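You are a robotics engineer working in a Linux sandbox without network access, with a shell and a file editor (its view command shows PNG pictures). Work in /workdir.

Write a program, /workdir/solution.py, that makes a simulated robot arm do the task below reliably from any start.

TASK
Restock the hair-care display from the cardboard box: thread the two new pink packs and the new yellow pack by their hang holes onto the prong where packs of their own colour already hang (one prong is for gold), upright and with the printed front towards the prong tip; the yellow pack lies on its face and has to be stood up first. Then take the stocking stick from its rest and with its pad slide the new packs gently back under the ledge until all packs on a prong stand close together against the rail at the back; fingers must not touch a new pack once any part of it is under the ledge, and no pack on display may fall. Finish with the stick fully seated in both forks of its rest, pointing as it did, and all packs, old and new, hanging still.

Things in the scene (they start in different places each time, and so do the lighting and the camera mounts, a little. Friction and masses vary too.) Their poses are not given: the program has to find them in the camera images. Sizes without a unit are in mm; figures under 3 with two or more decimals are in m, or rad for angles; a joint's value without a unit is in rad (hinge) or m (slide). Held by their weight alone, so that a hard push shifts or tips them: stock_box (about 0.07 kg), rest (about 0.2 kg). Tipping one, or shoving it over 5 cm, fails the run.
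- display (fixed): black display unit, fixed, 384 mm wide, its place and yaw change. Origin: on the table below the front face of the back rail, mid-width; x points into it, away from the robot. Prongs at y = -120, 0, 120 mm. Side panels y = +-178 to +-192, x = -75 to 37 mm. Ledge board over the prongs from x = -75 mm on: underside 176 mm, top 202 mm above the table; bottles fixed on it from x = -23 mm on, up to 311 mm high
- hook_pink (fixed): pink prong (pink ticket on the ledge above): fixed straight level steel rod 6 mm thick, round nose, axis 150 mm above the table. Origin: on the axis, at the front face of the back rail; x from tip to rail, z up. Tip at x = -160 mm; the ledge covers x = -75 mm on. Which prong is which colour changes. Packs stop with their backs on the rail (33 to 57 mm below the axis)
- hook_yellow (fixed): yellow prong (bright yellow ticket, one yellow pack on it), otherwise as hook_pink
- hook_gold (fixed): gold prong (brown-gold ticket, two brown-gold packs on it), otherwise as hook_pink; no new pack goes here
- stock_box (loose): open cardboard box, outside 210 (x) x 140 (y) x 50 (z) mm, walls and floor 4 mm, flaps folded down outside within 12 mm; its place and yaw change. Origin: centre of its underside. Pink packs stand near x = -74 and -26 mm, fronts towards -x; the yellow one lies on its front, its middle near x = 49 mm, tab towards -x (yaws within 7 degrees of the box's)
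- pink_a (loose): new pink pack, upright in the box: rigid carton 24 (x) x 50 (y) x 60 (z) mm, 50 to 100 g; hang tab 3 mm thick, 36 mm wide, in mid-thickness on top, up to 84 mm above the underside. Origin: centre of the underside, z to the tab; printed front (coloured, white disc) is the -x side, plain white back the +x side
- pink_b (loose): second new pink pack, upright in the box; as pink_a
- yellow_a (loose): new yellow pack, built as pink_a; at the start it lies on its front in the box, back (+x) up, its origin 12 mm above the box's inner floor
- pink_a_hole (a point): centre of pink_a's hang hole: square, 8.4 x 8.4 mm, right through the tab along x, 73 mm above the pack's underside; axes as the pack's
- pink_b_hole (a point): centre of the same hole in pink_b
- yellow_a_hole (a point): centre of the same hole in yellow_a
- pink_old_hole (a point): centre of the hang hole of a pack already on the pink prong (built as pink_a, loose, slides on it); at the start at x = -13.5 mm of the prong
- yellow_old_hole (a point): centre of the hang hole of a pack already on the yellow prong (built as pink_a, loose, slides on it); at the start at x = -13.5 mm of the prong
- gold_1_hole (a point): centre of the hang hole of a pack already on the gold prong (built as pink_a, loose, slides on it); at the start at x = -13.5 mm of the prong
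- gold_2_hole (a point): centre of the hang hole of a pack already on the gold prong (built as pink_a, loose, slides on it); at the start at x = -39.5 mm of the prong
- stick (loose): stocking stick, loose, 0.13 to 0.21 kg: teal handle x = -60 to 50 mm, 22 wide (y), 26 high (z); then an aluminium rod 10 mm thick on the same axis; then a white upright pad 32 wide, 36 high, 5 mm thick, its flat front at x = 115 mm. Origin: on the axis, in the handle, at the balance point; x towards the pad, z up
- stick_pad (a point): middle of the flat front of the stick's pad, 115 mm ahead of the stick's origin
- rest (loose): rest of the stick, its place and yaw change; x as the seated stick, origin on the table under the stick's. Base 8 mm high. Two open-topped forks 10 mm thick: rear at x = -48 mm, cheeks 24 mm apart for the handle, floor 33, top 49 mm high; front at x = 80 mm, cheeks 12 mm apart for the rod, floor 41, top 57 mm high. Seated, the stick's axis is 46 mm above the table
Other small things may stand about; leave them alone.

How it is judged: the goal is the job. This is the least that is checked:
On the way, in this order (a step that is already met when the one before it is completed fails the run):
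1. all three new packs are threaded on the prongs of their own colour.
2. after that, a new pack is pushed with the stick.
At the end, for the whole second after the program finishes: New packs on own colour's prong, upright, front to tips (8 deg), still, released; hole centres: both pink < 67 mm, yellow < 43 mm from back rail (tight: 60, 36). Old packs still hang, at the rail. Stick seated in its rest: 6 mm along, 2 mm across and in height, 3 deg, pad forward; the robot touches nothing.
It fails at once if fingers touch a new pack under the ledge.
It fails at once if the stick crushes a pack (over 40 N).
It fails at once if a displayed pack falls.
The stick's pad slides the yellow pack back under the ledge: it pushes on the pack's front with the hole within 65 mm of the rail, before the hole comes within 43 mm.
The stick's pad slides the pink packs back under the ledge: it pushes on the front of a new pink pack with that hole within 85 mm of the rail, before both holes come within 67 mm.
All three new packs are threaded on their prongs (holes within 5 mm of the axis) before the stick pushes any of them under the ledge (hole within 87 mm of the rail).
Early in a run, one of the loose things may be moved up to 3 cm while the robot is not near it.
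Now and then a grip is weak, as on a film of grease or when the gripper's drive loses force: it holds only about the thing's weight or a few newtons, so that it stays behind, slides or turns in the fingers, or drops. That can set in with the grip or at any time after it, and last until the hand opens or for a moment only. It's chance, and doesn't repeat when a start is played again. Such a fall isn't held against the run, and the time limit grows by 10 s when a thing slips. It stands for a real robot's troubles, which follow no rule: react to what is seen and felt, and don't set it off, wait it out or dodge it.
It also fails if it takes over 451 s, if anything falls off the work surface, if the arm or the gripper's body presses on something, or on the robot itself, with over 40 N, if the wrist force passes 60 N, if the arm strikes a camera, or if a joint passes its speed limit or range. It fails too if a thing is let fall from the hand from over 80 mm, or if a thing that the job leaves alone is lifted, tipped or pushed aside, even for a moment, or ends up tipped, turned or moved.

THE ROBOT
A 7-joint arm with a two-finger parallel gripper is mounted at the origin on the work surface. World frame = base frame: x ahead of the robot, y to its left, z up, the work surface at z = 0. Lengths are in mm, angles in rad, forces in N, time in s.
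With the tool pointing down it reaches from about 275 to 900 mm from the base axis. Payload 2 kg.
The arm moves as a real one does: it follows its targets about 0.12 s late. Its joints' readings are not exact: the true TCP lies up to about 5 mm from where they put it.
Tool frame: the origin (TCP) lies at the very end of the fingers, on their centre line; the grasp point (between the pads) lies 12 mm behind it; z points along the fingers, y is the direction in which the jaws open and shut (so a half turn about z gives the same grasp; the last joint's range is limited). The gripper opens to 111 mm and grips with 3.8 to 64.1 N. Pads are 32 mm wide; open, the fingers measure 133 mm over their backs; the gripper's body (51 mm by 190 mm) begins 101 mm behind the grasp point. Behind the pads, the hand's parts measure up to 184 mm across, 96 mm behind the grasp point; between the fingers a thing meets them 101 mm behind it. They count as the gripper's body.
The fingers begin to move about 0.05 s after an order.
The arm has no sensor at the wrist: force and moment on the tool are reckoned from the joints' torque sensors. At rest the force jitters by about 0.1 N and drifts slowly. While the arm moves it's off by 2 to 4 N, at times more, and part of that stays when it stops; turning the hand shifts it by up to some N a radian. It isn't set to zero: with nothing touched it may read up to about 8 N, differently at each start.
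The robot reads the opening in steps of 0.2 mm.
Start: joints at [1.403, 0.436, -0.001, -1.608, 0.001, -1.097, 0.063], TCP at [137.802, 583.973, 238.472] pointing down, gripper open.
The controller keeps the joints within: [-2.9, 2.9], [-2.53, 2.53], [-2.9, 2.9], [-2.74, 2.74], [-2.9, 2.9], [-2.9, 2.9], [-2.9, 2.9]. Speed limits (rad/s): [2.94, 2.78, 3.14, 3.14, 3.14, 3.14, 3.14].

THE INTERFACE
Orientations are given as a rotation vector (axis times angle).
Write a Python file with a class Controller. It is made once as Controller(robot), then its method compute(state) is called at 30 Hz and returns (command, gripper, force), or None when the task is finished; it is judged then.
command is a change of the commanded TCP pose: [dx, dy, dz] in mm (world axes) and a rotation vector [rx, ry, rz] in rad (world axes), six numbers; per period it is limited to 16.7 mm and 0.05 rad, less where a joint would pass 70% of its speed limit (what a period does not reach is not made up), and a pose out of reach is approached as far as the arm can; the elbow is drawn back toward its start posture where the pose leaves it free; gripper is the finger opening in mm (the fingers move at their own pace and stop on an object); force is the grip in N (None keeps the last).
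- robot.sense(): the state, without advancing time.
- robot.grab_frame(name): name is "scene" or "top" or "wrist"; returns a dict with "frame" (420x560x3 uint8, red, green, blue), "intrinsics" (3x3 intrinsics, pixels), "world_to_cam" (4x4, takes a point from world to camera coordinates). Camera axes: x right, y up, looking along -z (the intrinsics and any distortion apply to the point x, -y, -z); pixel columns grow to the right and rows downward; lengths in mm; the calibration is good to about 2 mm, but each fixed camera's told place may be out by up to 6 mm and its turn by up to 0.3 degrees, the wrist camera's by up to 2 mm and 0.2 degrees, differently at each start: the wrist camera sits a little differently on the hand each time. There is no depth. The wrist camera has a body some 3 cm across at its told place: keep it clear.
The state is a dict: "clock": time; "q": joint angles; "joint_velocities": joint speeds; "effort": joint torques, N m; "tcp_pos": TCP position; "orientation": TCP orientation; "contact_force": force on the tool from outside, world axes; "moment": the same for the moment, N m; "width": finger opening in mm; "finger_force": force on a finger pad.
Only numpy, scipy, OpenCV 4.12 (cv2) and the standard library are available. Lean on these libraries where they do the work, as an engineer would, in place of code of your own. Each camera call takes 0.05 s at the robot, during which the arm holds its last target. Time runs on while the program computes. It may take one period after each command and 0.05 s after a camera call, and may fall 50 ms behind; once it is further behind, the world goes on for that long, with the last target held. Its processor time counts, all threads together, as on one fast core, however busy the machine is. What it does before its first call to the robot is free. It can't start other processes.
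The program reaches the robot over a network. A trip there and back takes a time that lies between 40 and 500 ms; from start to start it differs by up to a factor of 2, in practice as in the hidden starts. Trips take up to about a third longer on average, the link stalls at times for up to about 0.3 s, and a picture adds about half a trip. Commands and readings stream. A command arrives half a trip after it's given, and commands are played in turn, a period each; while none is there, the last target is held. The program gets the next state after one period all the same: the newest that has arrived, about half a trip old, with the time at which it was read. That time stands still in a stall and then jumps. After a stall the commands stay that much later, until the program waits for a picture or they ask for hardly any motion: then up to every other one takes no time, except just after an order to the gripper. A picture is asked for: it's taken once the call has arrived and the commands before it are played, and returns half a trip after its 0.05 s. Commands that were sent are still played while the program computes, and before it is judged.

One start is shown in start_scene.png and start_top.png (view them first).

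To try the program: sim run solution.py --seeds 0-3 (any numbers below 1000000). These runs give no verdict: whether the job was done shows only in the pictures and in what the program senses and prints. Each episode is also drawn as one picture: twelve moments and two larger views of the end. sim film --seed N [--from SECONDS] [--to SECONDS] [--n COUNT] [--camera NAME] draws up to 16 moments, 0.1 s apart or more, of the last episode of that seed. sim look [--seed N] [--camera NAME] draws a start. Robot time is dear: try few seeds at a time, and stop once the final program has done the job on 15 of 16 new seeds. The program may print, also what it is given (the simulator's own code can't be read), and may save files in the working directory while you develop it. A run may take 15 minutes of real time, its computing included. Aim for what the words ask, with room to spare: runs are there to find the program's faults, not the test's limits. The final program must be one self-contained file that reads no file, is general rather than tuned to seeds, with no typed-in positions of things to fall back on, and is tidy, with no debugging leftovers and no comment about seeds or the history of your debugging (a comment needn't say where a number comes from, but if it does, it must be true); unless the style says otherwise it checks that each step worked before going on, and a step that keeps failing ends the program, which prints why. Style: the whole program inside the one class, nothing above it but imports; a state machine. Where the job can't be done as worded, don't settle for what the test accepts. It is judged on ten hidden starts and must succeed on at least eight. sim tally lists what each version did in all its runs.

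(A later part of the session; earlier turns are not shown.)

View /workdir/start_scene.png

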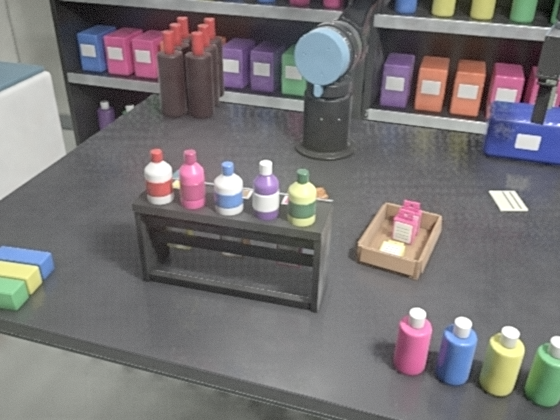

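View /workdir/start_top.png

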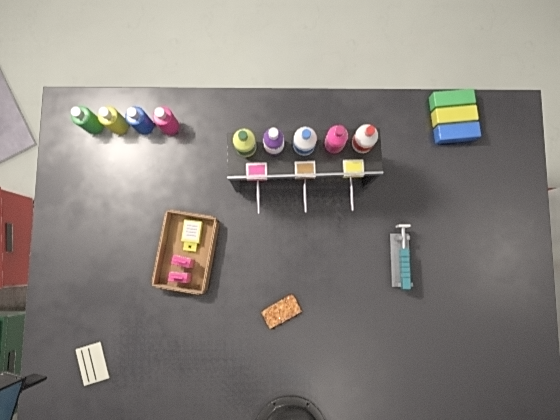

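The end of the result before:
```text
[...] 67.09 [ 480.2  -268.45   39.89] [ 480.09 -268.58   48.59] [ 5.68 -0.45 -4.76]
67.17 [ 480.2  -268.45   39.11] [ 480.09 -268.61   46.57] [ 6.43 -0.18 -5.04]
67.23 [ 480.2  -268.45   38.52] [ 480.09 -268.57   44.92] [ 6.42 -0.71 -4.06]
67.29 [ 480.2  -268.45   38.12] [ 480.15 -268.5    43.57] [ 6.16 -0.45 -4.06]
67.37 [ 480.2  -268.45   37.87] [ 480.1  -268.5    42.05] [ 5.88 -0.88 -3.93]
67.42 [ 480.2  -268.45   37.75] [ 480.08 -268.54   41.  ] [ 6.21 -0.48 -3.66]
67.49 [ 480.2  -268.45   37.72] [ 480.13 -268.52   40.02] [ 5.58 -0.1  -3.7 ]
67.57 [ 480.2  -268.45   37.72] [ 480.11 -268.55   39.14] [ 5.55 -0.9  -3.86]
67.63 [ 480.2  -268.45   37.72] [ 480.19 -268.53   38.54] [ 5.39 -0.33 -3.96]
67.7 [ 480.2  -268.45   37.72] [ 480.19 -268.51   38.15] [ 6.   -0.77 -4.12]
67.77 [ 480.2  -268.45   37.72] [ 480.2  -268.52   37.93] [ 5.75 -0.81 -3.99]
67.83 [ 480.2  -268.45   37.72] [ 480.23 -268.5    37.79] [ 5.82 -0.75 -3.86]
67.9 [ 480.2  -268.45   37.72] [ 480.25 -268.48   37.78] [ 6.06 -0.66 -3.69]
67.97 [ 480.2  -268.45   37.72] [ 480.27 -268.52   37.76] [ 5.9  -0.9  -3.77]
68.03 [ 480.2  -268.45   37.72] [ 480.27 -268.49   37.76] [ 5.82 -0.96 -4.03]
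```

```bash
cd /workdir; mkdir -p src; cat > src/geom.py <<'E'

    # ------------------------------------------------------------------ geometry
    # Poses are 4x4 matrices. A block is the 4x4 matrix that maps the cube [-1, 1]^3 onto it.

    @staticmethod
    def _pose(x=0.0, y=0.0, z=0.0, yaw=0.0, pitch=0.0, roll=0.0):
        """Pose from a position and z-y-x angles in degrees."""
        pose = np.eye(4)
        pose[:3, :3] = Rotation.from_euler("ZYX", [yaw, pitch, roll], degrees=True).as_matrix()
        pose[:3, 3] = x, y, z
        return pose

    @staticmethod
    def _shifted(pose, shift):
        moved = pose.copy()
        moved[:3, 3] += shift
        return moved

    @staticmethod
    def _apply(pose, points):
        return np.asarray(points, float) @ pose[:3, :3].T + pose[:3, 3]

    @staticmethod
    def _yaw(pose):
        return np.degrees(np.arctan2(pose[1, 0], pose[0, 0]))

    @staticmethod
    def _difference(a, b):
        """Distance (mm) and angle (degrees) between two poses."""
        turn = Rotation.from_matrix(a[:3, :3].T @ b[:3, :3]).magnitude()
        return np.linalg.norm(a[:3, 3] - b[:3, 3]), np.degrees(turn)

    @staticmethod
    def _blocks(*extents):
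        """Blocks from (x0, x1, y0, y1, z0, z1) extents."""
        ends = np.array(extents, float).reshape(-1, 3, 2)
        blocks = np.tile(np.eye(4), (len(ends), 1, 1))
        blocks[:, :3, :3] *= np.abs(ends[:, :, 1:] - ends[:, :, :1]) / 2
        blocks[:, :3, 3] = ends.mean(2)
        return blocks

    def _corners(self, block):
        return self._apply(block, list(itertools.product((-1, 1), repeat=3)))

    @staticmethod
    def _gap(first, second):
        """Least clearance between two sets of blocks (separating axes); negative if they overlap."""
        a, b = np.broadcast_arrays(first[:, None], second[None])
        sides = np.concatenate([a[..., :3, :3], b[..., :3, :3]], -1).swapaxes(-1, -2)
        crossed = np.cross(sides[..., :3, None, :], sides[..., None, 3:, :])
        axes = np.concatenate([sides, crossed.reshape(*a.shape[:2], 9, 3)], -2)
        axes = axes / (np.linalg.norm(axes, axis=-1, keepdims=True) + 1e-6)
        apart = np.abs(axes @ (a - b)[..., :3, 3:])[..., 0]
        return (apart - np.abs(axes @ sides.swapaxes(-1, -2)).sum(-1)).max(-1).min()

    def _hidden(self, points, eye, blocks):
        """Which points have one of the blocks between them and the eye."""
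        to_cube = np.linalg.inv(blocks)
        rays = eye - points
        starts = points + 1.2 * rays / np.linalg.norm(rays, axis=1, keepdims=True)
        origin = starts @ to_cube[:, :3, :3].swapaxes(1, 2) + to_cube[:, None, :3, 3]
        heading = rays @ to_cube[:, :3, :3].swapaxes(1, 2) + 1e-9
        near, far = (-1 - origin) / heading, (1 - origin) / heading
        enter, leave = np.minimum(near, far).max(2), np.maximum(near, far).min(2)
        return (np.maximum(enter, 0) < np.minimum(leave, 1)).any(0)
E
cat > src/models.py <<'E'

    # ------------------------------------------------------------------ models of the things

    def _model(self, painted=(), plain=(), prints=(), outlines=(), rods=(), unseen=(), piece=8.0):
        """A shape to fit to pictures.

        painted / plain: extents of blocks with / without the thing's own colour.
        prints: (polygon, face normal, coloured) drawn on the faces; outlines: (polygon, normal).
        rods: (x0, x1, y, z, radius). unseen: extents that only count as obstacles.
        Every edge is cut into pieces: centre, half length, the normals of the two faces that
        meet in it, the direction in which the colour ends there (or zero), and a rod's radius.
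        """
        edges = []

        def add(start, end, normal_a, normal_b, outward, radius=0.0):
            count = max(1, round(np.linalg.norm(end - start) / piece))
            for share in (np.arange(count) + 0.5) / count:
                edges.append([start + share * (end - start), 0.35 * (end - start) / count,
                              normal_a, normal_b, outward, [radius, 0, 0]])

        unit = np.eye(3)
        solids = self._blocks(*painted, *plain)
        for index, block in enumerate(solids):
            for axis, side_a, side_b in itertools.product(range(3), (-1, 1), (-1, 1)):
                a, b = side_a * unit[axis - 1], side_b * unit[axis - 2]
                add(*self._apply(block, [a + b - unit[axis], a + b + unit[axis]]), a, b,
                    (a + b) * (index < len(painted)))
        for polygon, normal, coloured in [*prints, *[(*outline, None) for outline in outlines]]:
            for start, end in zip(polygon, np.roll(polygon, 1, 0)):
                outward = np.cross(end - start, normal)
                outward *= np.sign(outward @ (start - polygon.mean(0))) / np.linalg.norm(outward)
                add(start, end, normal, normal, outward * {True: 1, False: -1, None: 0}[coloured])
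        for x0, x1, y, z, radius in rods:
            add(np.array([x0, y, z], float), np.array([x1, y, z], float), *np.zeros((3, 3)), radius)
        bars = [(x0, x1, y - r, y + r, z - r, z + r) for x0, x1, y, z, r in rods]
        return {"edges": np.array(edges), "painted": solids[:len(painted)], "solids": solids,
                "prints": prints, "bulk": self._blocks(*painted, *plain, *bars, *unseen),
                "middle": solids[0, :3, 3] if len(solids) else np.zeros(3)}

    def _build_models(self):
        forward, up = np.array([1.0, 0, 0]), np.array([0, 0, 1.0])

        def upright(x, half_width, z0, z1):
            return np.array([(x, -half_width, z0), (x, half_width, z0),
                             (x, half_width, z1), (x, -half_width, z1)], float)

        def level(x0, x1, y, half_width, z):
            return np.array([(x0, y - half_width, z), (x0, y + half_width, z),
                             (x1, y + half_width, z), (x1, y - half_width, z)], float)

        turn = np.linspace(0, 2 * np.pi, 16, endpoint=False)
        disc = np.c_[np.full(16, -12.3), 15.2 * np.cos(turn), 24 + 15.2 * np.sin(turn)]
        self.pack_model = self._model(
            painted=[(-12, 12, -25, 25, 0, 60), (-1.5, 1.5, -18, 18, 60, 84)],
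            prints=[(upright(12.3, 21, 5, 55), forward, False), (disc, -forward, False)],
            outlines=[(upright(side * 1.5, 4.2, 68.8, 77.2), side * forward) for side in (-1, 1)],
            piece=6.0)
        self.stick_model = self._model(
            painted=[(-60, 50, -11, 11, -13, 13)], plain=[(110, 115, -16, 16, -18, 18)],
            rods=[(53, 106, 0, 0, 5)])
        self.rest_model = self._model(plain=[
            (-57, 93, -26, 26, 0, 8),
            (-53, -43, 12, 20, 8, 49), (-53, -43, -20, -12, 8, 49), (-53, -43, -12, 12, 8, 33),
            (75, 85, 6, 14, 8, 57), (75, 85, -14, -6, 8, 57), (75, 85, -6, 6, 8, 41)])
        self.box_model = self._model(
            painted=[(-105, 105, -70, 70, 0, 4), (-105, -101, -70, 70, 0, 50),
                     (101, 105, -70, 70, 0, 50), (-105, 105, -70, -66, 0, 50),
                     (-105, 105, 66, 70, 0, 50)],
            unseen=[(-117, -105, -70, 70, 0, 50), (105, 117, -70, 70, 0, 50),
                    (-105, 105, -82, -70, 0, 50), (-105, 105, 70, 82, 0, 50)], piece=20.0)
        self.display_model = self._model(
            prints=[(level(-72, -47, y, 22, 202.5), up, True) for y in self.PRONGS],
            rods=[(self.TIP + 4, -80, y, self.PRONG_HEIGHT, 3) for y in self.PRONGS],
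            unseen=[(-80, 37, -192, 192, 176, 205), (-23, 37, -192, 192, 202, 311),
                    (-75, 37, -192, -178, 0, 176), (-75, 37, 178, 192, 0, 176),
                    (-52, 37, -192, 192, 0, 176),
                    *[(self.TIP, 0, y - 3, y + 3, 147, 153) for y in self.PRONGS]])

    def _hand(self, opening):
        """Blocks of fingers, body, wrist and camera in the tool frame."""
        half = opening / 2
        x, y, z = self.mount[:3, 3]
        return self._blocks((-16, 16, half, half + 11, -110, 0), (-16, 16, -half - 11, -half, -110, 0),
                            (-26, 26, -95, 95, -205, -108), (-50, 50, -70, 70, -400, -205),
                            (x - 17, x + 17, y - 17, y + 17, z - 17, z + 17))
E
cat > src/vision.py <<'E'

    # ------------------------------------------------------------------ vision

    def _view(self, shot, opening=None):
        """A picture with its projection; with the finger opening, that of the wrist camera."""
        to_camera = np.diag([1.0, -1, -1, 1]) @ shot["world_to_cam"]
        camera = np.linalg.inv(shot["world_to_cam"])
        image = np.asarray(shot["frame"], np.float32)
        view = {"image": image, "hsv": cv2.cvtColor(image / 255, cv2.COLOR_RGB2HSV), "tints": {},
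                "matrix": shot["intrinsics"] @ to_camera[:3], "eye": camera[:3, 3],
                "open": np.ones(image.shape[:2], np.float32), "hand": np.zeros((0, 4, 4))}
        if opening is not None:
            view["tool"] = camera @ np.linalg.inv(self.mount)
            parts = self._hand(opening + 2)[:3]
            parts[2] = self._blocks((-29, 29, -95, 95, -150, -108))[0]
            view["hand"] = view["tool"] @ parts
            self._blank(view, view["hand"])
        return view

    def _blank(self, view, blocks):
        """Leave the pixels of these blocks out of colour comparisons."""
        for block in blocks:
            self._fill(view["open"], self._project(view, self._corners(block)), 0)

    def _from_hand(self, view):
        """The same view with the tool frame for its world."""
        back = np.linalg.inv(view["tool"])
        return {**view, "matrix": view["matrix"] @ view["tool"], "eye": self.mount[:3, 3],
                "hand": back @ view["hand"], "tool": np.eye(4)}

    @staticmethod
    def _project(view, points):
        pixels = points @ view["matrix"][:, :3].T + view["matrix"][:, 3]
        return pixels[..., :2] / np.maximum(pixels[..., 2:], 5.0)

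    @staticmethod
    def _lift(view, pixels, height):
        """Where the rays through pixels meet a level plane."""
        rays = np.c_[pixels, np.ones(len(pixels))] @ np.linalg.inv(view["matrix"][:, :3]).T
        return view["eye"] + rays * (height - view["eye"][2]) / rays[:, 2:]

    @staticmethod
    def _fill(image, pixels, value):
        cv2.fillConvexPoly(image, cv2.convexHull(np.int32(np.round(pixels * 16))), value, shift=4)

    def _tint(self, view, colour):
        """Per pixel, from 0 to 1, how much it has this colour."""
        if colour not in view["tints"]:
            hue, saturation, value = cv2.split(view["hsv"])
            centre, spread = self.HUES[colour]
            off = np.abs((hue - centre + 180) % 360 - 180)
            view["tints"][colour] = (np.clip((spread - off) / 6 + 0.5, 0, 1)
                                     * np.clip((saturation - 0.14) / 0.14, 0, 1)
                                     * np.clip((value - 0.08) / 0.08, 0, 1))
        return view["tints"][colour]

    def _template(self, model, pose, view, scale):
        """Weights, + where the thing's colour belongs and - where not, and their top left pixel."""
        shapes = [(self._corners(pose @ block), 1) for block in model["painted"]]
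        eye = self._apply(np.linalg.inv(pose), view["eye"])
        shapes += [(self._apply(pose, polygon), 1 if coloured else 2)
                   for polygon, normal, coloured in model["prints"] if (eye - polygon[0]) @ normal > 0]
        shapes = [((self._project(view, points) + 0.5) * scale - 0.5, label) for points, label in shapes]
        every = np.clip(np.vstack([pixels for pixels, _ in shapes]), -600 * scale, 1200 * scale)
        rim = max(2, round(6 * scale))
        corner = np.floor(every.min(0)).astype(int) - rim
        labels = np.zeros((np.ceil(every.max(0)).astype(int) + rim + 1 - corner)[::-1], np.uint8)
        for pixels, label in shapes:
            self._fill(labels, pixels - corner, label)
        inside = labels > 0
        ring = cv2.dilate(np.uint8(inside), np.ones((2 * rim + 1,) * 2, np.uint8)) > inside
        weights = (labels == 1) * 1.0 - (labels == 2)
        return np.float32(0.65 * weights / inside.sum() - 0.35 * ring / ring.sum()), corner

    def _evidence(self, view, colour, scale):
        signed = (2 * self._tint(view, colour) - 1) * view["open"]
        return cv2.resize(signed, None, fx=scale, fy=scale, interpolation=cv2.INTER_AREA)

    @staticmethod
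    def _window(image, corner, size):
        """A cut-out that is zero beyond the image's border."""
        move = np.float32([[1, 0, -corner[0]], [0, 1, -corner[1]]])
        return cv2.warpAffine(image, move, tuple(map(int, size)), flags=cv2.INTER_NEAREST)

    def _match(self, model, pose, views, colour):
        """Agreement, at most 1, of the thing at this pose with the colours seen."""
        total = seen = 0.0
        for view in views:
            weights, corner = self._template(model, pose, view, 1.0)
            size = weights.shape[::-1]
            signed = self._window((2 * self._tint(view, colour) - 1) * view["open"], corner, size)
            total += (weights * signed).sum()
            seen += (np.abs(weights) * self._window(view["open"], corner, size)).sum()
        return total / max(seen, 0.4 * len(views))

    def _slide(self, model, poses, views, colour, reach, scale, axes=(0, 1), peaks=1):
        """Slide each pose in a plane to where the colours agree best: (score, pose), best first."""
        evidence = [self._evidence(view, colour, scale) for view in views]
        steps = np.arange(-reach, reach + 1, 2.0)
        shifts = np.zeros((len(steps), len(steps), 3))
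        shifts[..., axes[0]], shifts[..., axes[1]] = np.meshgrid(steps, steps)
        found = []
        for pose in poses:
            middle, total = self._apply(pose, model["middle"]), 0
            for view, signed in zip(views, evidence):
                weights, corner = self._template(model, pose, view, scale)
                moves = scale * (self._project(view, middle + shifts) - self._project(view, middle))
                margin = int(min(np.abs(moves).max(), 560 * scale)) + 2
                area = self._window(signed, corner - margin, np.add(weights.shape[::-1], 2 * margin))
                response = cv2.matchTemplate(area, weights, cv2.TM_CCORR)
                total = total + cv2.remap(response, np.float32(moves + margin), None, cv2.INTER_LINEAR)
            for _ in range(peaks):
                _, score, _, (column, row) = cv2.minMaxLoc(total)
                found.append((score / len(views), self._shifted(pose, shifts[row, column])))
                cv2.circle(total, (column, row), 10, -9, -1)
        return sorted(found, key=lambda item: -item[0])

    def _find_edges(self, model, pose, view, radius, colour, screens):
        """Look across each visible piece of edge for its image, within a radius in pixels.

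        With a colour only the colour's borders are sought, else any step in the picture.
        Returns the model points, image normals, places along them, weights and the number sought.
        """
        centre, half, normal_a, normal_b, outward, extra = model["edges"].swapaxes(0, 1)
        sight = self._apply(np.linalg.inv(pose), view["eye"]) - centre
        distance = np.linalg.norm(sight, axis=1)
        facing_a, facing_b = (normal_a * sight).sum(1) / distance, (normal_b * sight).sum(1) / distance
        rod = extra[:, 0] > 0
        flat = (normal_a * normal_b).sum(1) > 0.5
        wanted = np.maximum(facing_a, facing_b) > np.where(flat, 0.15, 0.02)
        if colour:
            wanted &= outward.any(1) & (flat | (np.minimum(facing_a, facing_b) < 0.02))
        else:
            wanted = rod | (wanted & (np.abs(np.minimum(facing_a, facing_b) - 0.03) > 0.03))
        points = self._apply(pose, centre)
        pixel = self._project(view, points)
        along = self._project(view, self._apply(pose, centre + half)) - pixel
        length = np.linalg.norm(along, axis=1)
        wanted &= (length > 0.6) & (pixel > 4).all(1) & (pixel < (555, 415)).all(1)
        wanted &= ~self._hidden(points, view["eye"], np.concatenate(
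            [pose @ model["solids"], view["hand"], screens]))
        if not wanted.any():
            return np.zeros((0, 3)), np.zeros((0, 2)), np.zeros(0), np.zeros(0), 0
        centre, half, outward, sight, extra, rod, pixel, along, length = (
            item[wanted] for item in (centre, half, outward, sight, extra, rod, pixel, along, length))
        normal = along[:, ::-1] * (1, -1) / length[:, None]
        side = np.cross(half, sight)
        side *= extra[:, :1] / np.linalg.norm(side, axis=1, keepdims=True)

        def across(offset):
            return ((self._project(view, self._apply(pose, centre + offset)) - pixel) * normal).sum(1)

        normal *= np.where(across(outward) < 0, -1, 1)[:, None]
        offsets = np.arange(-radius - 0.5, radius + 0.6, 0.5)
        image = self._tint(view, colour)[..., None] * 255 if colour else view["image"]

        def profile(shift):
            grid = (pixel[:, None, None] + np.linspace(-1, 1, 5)[:, None] * along[:, None, None]
                    + (offsets + shift[:, None])[..., None, None] * normal[:, None, None])
            values = cv2.remap(image, np.float32(grid.reshape(len(pixel), -1, 2)), None,
                               cv2.INTER_LINEAR, borderMode=cv2.BORDER_REPLICATE)
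            return values.reshape(*grid.shape[:3], -1).mean(2)

        def step(shift):
            change = profile(shift - 0.75) - profile(shift + 0.75)
            return np.maximum(change[..., 0], 0) if colour else np.sqrt((change ** 2).mean(2))

        width = np.abs(across(side))
        strength = step(width)
        if rod.any():
            paired = 2 / (1 / (strength + 2) + 1 / (step(-width) + 2))
            beyond = np.maximum(step(width + 2.5), step(-width - 2.5))
            strength = np.where(rod[:, None], np.maximum(paired - 0.7 * beyond, 0), strength)
        inner = strength[:, 1:-1]
        peaks = inner * (inner >= strength[:, :-2]) * (inner > strength[:, 2:])
        best = (peaks * np.exp(-0.5 * (offsets[1:-1] / radius / 0.7) ** 2)).argmax(1)
        rows = np.arange(len(best))
        left, top, right = (strength[rows, best + k] for k in range(3))
        place = offsets[best + 1] + 0.25 * (left - right) / np.minimum(left - 2 * top + right, -1e-6)
        good = peaks[rows, best] > (30 if colour else 5)
        weight = np.minimum(top / (100 if colour else 20), 1) ** 0.5
        return (centre[good], normal[good], ((pixel * normal).sum(1) + place)[good], weight[good],
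                len(good))

    def _fit(self, model, start, views, leeway, colour=None, radii=(3, 2, 2), screens=(), prior=None):
        """Refine a pose on the edges seen; returns it and the share of edges that lie on it.

        leeway: how far it is expected from the prior, mm along and degrees about the views' axes.
        """
        prior = start if prior is None else prior
        leeway = np.r_[leeway[:3], np.radians(leeway[3:])]
        screens = np.reshape(screens, (-1, 4, 4))
        pivot = self._apply(prior, model["middle"])

        def moved(change):
            motion = np.eye(4)
            motion[:3, :3] = cv2.Rodrigues(change[3:] * leeway[3:])[0]
            motion[:3, 3] = pivot + change[:3] * leeway[:3] - motion[:3, :3] @ pivot
            return motion @ prior

        def misses(pose):
            return np.concatenate([(self._project(view, self._apply(pose, points)) * normal).sum(1) - place
                                   for view, (points, normal, place, _, _) in zip(views, edges)])

        def residuals(change):
            miss = misses(moved(change)) / tolerance
            return np.r_[1.5 * weights * np.sign(miss) * np.sqrt(np.log1p(miss ** 2)), change]

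        change = np.r_[self._apply(start, model["middle"]) - pivot,
                       Rotation.from_matrix(start[:3, :3] @ prior[:3, :3].T).as_rotvec()] / leeway
        for radius in radii:
            edges = [self._find_edges(model, moved(change), view, radius,
                                      colour if radius > 3 else None, screens) for view in views]
            weights = np.concatenate([found[3] for found in edges])
            if len(weights) < 6:
                return moved(change), 0.0
            tolerance = radius / 4
            change = least_squares(residuals, change, method="lm", xtol=1e-3, ftol=1e-4, max_nfev=80).x
        pose = moved(change)
        return pose, (np.abs(misses(pose)) < 1).sum() / sum(found[4] for found in edges)
E
cat > src/head0.py <<'E'
import itertools

import cv2
import numpy as np
from scipy.optimize import least_squares
from scipy.spatial.transform import Rotation


class Controller:
    PRONGS=(-120,0,120); TIP=-160; PRONG_HEIGHT=150
    HUES={'pink':(326,24),'yellow':(61,15),'teal':(183,22),'brown':(26,18),'any':(20,80)}
E
cat src/head0.py src/geom.py src/models.py src/vision.py > dev/v0.py
cat > dev/t.py <<'E'
import pickle,sys,time,cv2,numpy as np; sys.path.insert(0,'dev')
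from mont import mont
from scipy.spatial.transform import Rotation as Rot
np.set_printoptions(precision=2,suppress=True,linewidth=200)
def p6(T): return np.r_[T[:3,3],Rot.from_matrix(T[:3,:3]).as_euler('ZYX',degrees=True)]
def draw(c,view,items,k=1,crop=None):
    im=cv2.resize(np.uint8(view['image'][...,::-1]),None,fx=k,fy=k,interpolation=cv2.INTER_CUBIC)
    for model,pose in items:
        E=model['edges'];pts=c._apply(pose,E[:,0])
        vis=~c._hidden(pts,view['eye'],np.concatenate([pose@model['solids'],view['hand'],c._blocks((9e3,9001,0,1,0,1))]))
        a=(c._project(view,c._apply(pose,E[:,0]-E[:,1]*.6))+.5)*k-.5;b=(c._project(view,c._apply(pose,E[:,0]+E[:,1]*.6))+.5)*k-.5
        for p,q in zip(a[vis],b[vis]):
            if np.abs(p).max()<5000: cv2.line(im,tuple(np.int32(p*16)),tuple(np.int32(q*16)),(0,255,0),1,cv2.LINE_AA,4)
    if crop:
        m=(c._project(view,c._apply(items[0][1],items[0][0]['middle']))*k).astype(int)
        im=c._window(im,m-np.array(crop)//2,crop)
    return im
def load(name,c):
    log,pics=pickle.load(open(f'log/{name}.pkl','rb'))
    st,d=pickle.load(open('log/p0.pkl','rb'))
    T=np.eye(4);T[:3,:3]=Rot.from_rotvec(st['orientation']).as_matrix();T[:3,3]=st['tcp_pos']
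    c.mount=np.linalg.inv(T)@np.linalg.inv(d['wrist']['world_to_cam'])
    return {(p[0] if p[1]=='wrist' else p[0]+p[1]):c._view(p[2],p[3]['width'] if p[1]=='wrist' else None) for p in pics}
E
cat > dev/t1.py <<'E'
from t import *
from v0 import Controller
c=Controller();c._build_models();V=load('p2',c);V1=load('p1',c)
M=c.pack_model
out=[]
P0=c._pose(434,317,4)
for names in (['bA','bB','bL','bR','bF','g0'],['bL','bR'],['bB','g0'],['bB'],['bL'],['bR'],['g0']):
    t=time.time();P,s=c._fit(M,P0,[V[n] for n in names],(10,10,10,.3,.3,10),'pink',(8,5,3,2,2));print(names,p6(P),s,c._match(M,P,[V[n] for n in names],'pink'),time.time()-t)
    if len(names)>3: PA=P
out+=[draw(c,V[n],[(M,PA)],3,(560,420)) for n in ('bL','bR','g0')]
H0=np.linalg.inv(V['g0']['tool'])@PA;print('H',p6(H0))
for n in 'g0 g1 g2 pG p0 pL p1 pR p2 pU pUF p3 p4 p5 put'.split():
    v=c._from_hand(V[n]);H,s=c._fit(M,H0,[v],(10,2,10,.5,10,.5),'pink',(10,8,5,3,2,2));print(n,p6(H),c._apply(H,[0,0,73]),s,c._match(M,H,[v],'pink'))
    if n in('pG','p5','put'): out.append(draw(c,v,[(M,H)],3,(560,420)))
Y0=c._pose(598,306,16,-2,-90)
for vs in ([V['bF'],V['bL'],V['bR'],V['bA']],[V1['box0']],[V1['box25']],[V1['box45']]):
    Y,s=c._fit(M,Y0,vs,(10,10,10,.3,.3,10),'yellow',(10,8,5,3,2,2));print(p6(Y),s,c._match(M,Y,vs,'yellow'))
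    if len(vs)>1:
        YY=Y;out.append(draw(c,vs[0],[(M,Y)],3,(560,420)))
def rect(v,pose,x,k=6):
    yy,zz=np.meshgrid((np.arange(560)-280)/k,(420-np.arange(420))/k-5)
    return np.uint8(cv2.remap(v['image'],np.float32(c._project(v,c._apply(pose,np.dstack([yy*0+x,yy,zz])))),None,cv2.INTER_CUBIC).clip(0,255))[...,::-1]
out.append(rect(V['bF'],YY,12))
G,s=c._fit(M,c._pose(725,-17,75.8,-5),[V1['d60'],V1['d75']],(10,10,10,.3,.3,10),'pink',(10,8,5,3,2,2));print(p6(G),s)
out.append(rect(V1['d75'],G,-12))
mont(out,'m.png')
E
python3 dev/t1.py 2>&1 | grep -v -i -e gimbal -e 'def p6'
```

View /workdir/m.png

```text
['bA', 'bB', 'bL', 'bR', 'bF', 'g0'] [433.79 316.56   2.8    1.45   0.15  -0.04] 0.7708006279434851 0.7893803 0.09467768669128418
['bL', 'bR'] [434.02 316.34   3.21   1.82   0.23  -0.28] 0.7405660377358491 0.80477995 0.03287982940673828
['bB', 'g0'] [434.12 316.79   2.29   0.83  -0.19   0.25] 0.7601809954751131 0.8219329 0.029691219329833984
['bB'] [433.88 316.69   1.39   1.23  -0.23  -0.01] 0.868421052631579 0.85533434 0.017431974411010742
['bL'] [433.74 316.22   0.77   1.83  -0.16  -0.  ] 0.811965811965812 0.81190735 0.02298116683959961
['bR'] [432.83 316.88   0.37   1.03  -0.09  -0.1 ] 0.6785714285714286 0.81603825 0.019986391067504883
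['g0'] [433.81 316.8    3.09   0.43   0.32   0.39] 0.7383177570093458 0.81568223 0.017431259155273438
H [ -0.37   1.01  30.98  -1.45  -0.23 179.95]
g0 [   0.86    0.86   30.7    -1.2     0.44 -179.73] [  0.31   1.21 -42.3 ] 0.7476635514018691 0.76811546
g1 [   0.69   -0.66   33.48   -0.89    1.23 -179.16] [ -0.86   0.44 -39.49] 0.6728971962616822 0.718808
g2 [  0.68   0.21  30.81  -1.27   0.19 179.83] [  0.43   0.   -42.19] 0.7009345794392523 0.8510677
pG [  0.15   0.38  31.09  -0.27  -0.08 179.81] [  0.25   0.14 -41.91] 0.6635514018691588 0.906467
p0 [ -0.16   0.36  30.59  -0.33  -0.56 179.76] [  0.55   0.06 -42.41] 0.6915887850467289 0.8788897
pL [ -0.11   0.39  30.33  -0.19  -0.65 179.7 ] [  0.72   0.01 -42.66] 0.7383177570093458 0.87930906
p1 [ -0.19   0.39  30.5   -0.24  -0.59 179.71] [  0.56   0.02 -42.5 ] 0.6915887850467289 0.91160554
pR [  0.41   0.01  28.92  -0.61  -0.81 179.84] [  1.44  -0.21 -44.07] 0.719626168224299 0.90872097
p2 [ -0.17   0.35  30.4   -0.19  -0.6  179.73] [  0.59   0.   -42.59] 0.719626168224299 0.9130594
pU [  0.1    0.4   31.36  -0.61   0.01 179.79] [  0.09   0.13 -41.64] 0.719626168224299 0.90023106
pUF [  -4.84   -0.28   29.88   -0.41   -6.25 -179.89] [  3.1   -0.19 -42.68] 0.7719298245614035 0.91882527
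p3 [  -4.86   -0.3    29.8    -0.26   -6.27 -179.89] [  3.12  -0.2  -42.76] 0.7543859649122807 0.94145757
p4 [  -4.63   -0.25   30.59   -0.29   -5.81 -179.91] [  2.76  -0.17 -42.04] 0.6754385964912281 0.9257695
p5 [  -4.67   -0.21   30.41   -0.31   -5.9  -179.95] [  2.83  -0.19 -42.2 ] 0.6754385964912281 0.90198296
put [  -8.18   -0.31   30.67   -0.74   -1.06 -179.54] [ -6.81   0.26 -42.32] 0.7608695652173914 0.9036892
[599.01 305.89  15.17   0.97 -89.46  -3.34] 0.8410041841004184 0.8898599
[598.11 306.43  12.91  12.31 -89.52 -14.53] 0.9125 0.8947947
[598.79 304.55  12.49   4.79 -89.8   -7.06] 0.8415841584158416 0.8790306
[599.72 303.    11.37  54.   -89.88 -56.33] 0.8137254901960784 0.8692613
[728.86 -18.04  71.14  -3.71   0.3    0.21] 0.7065217391304348
```

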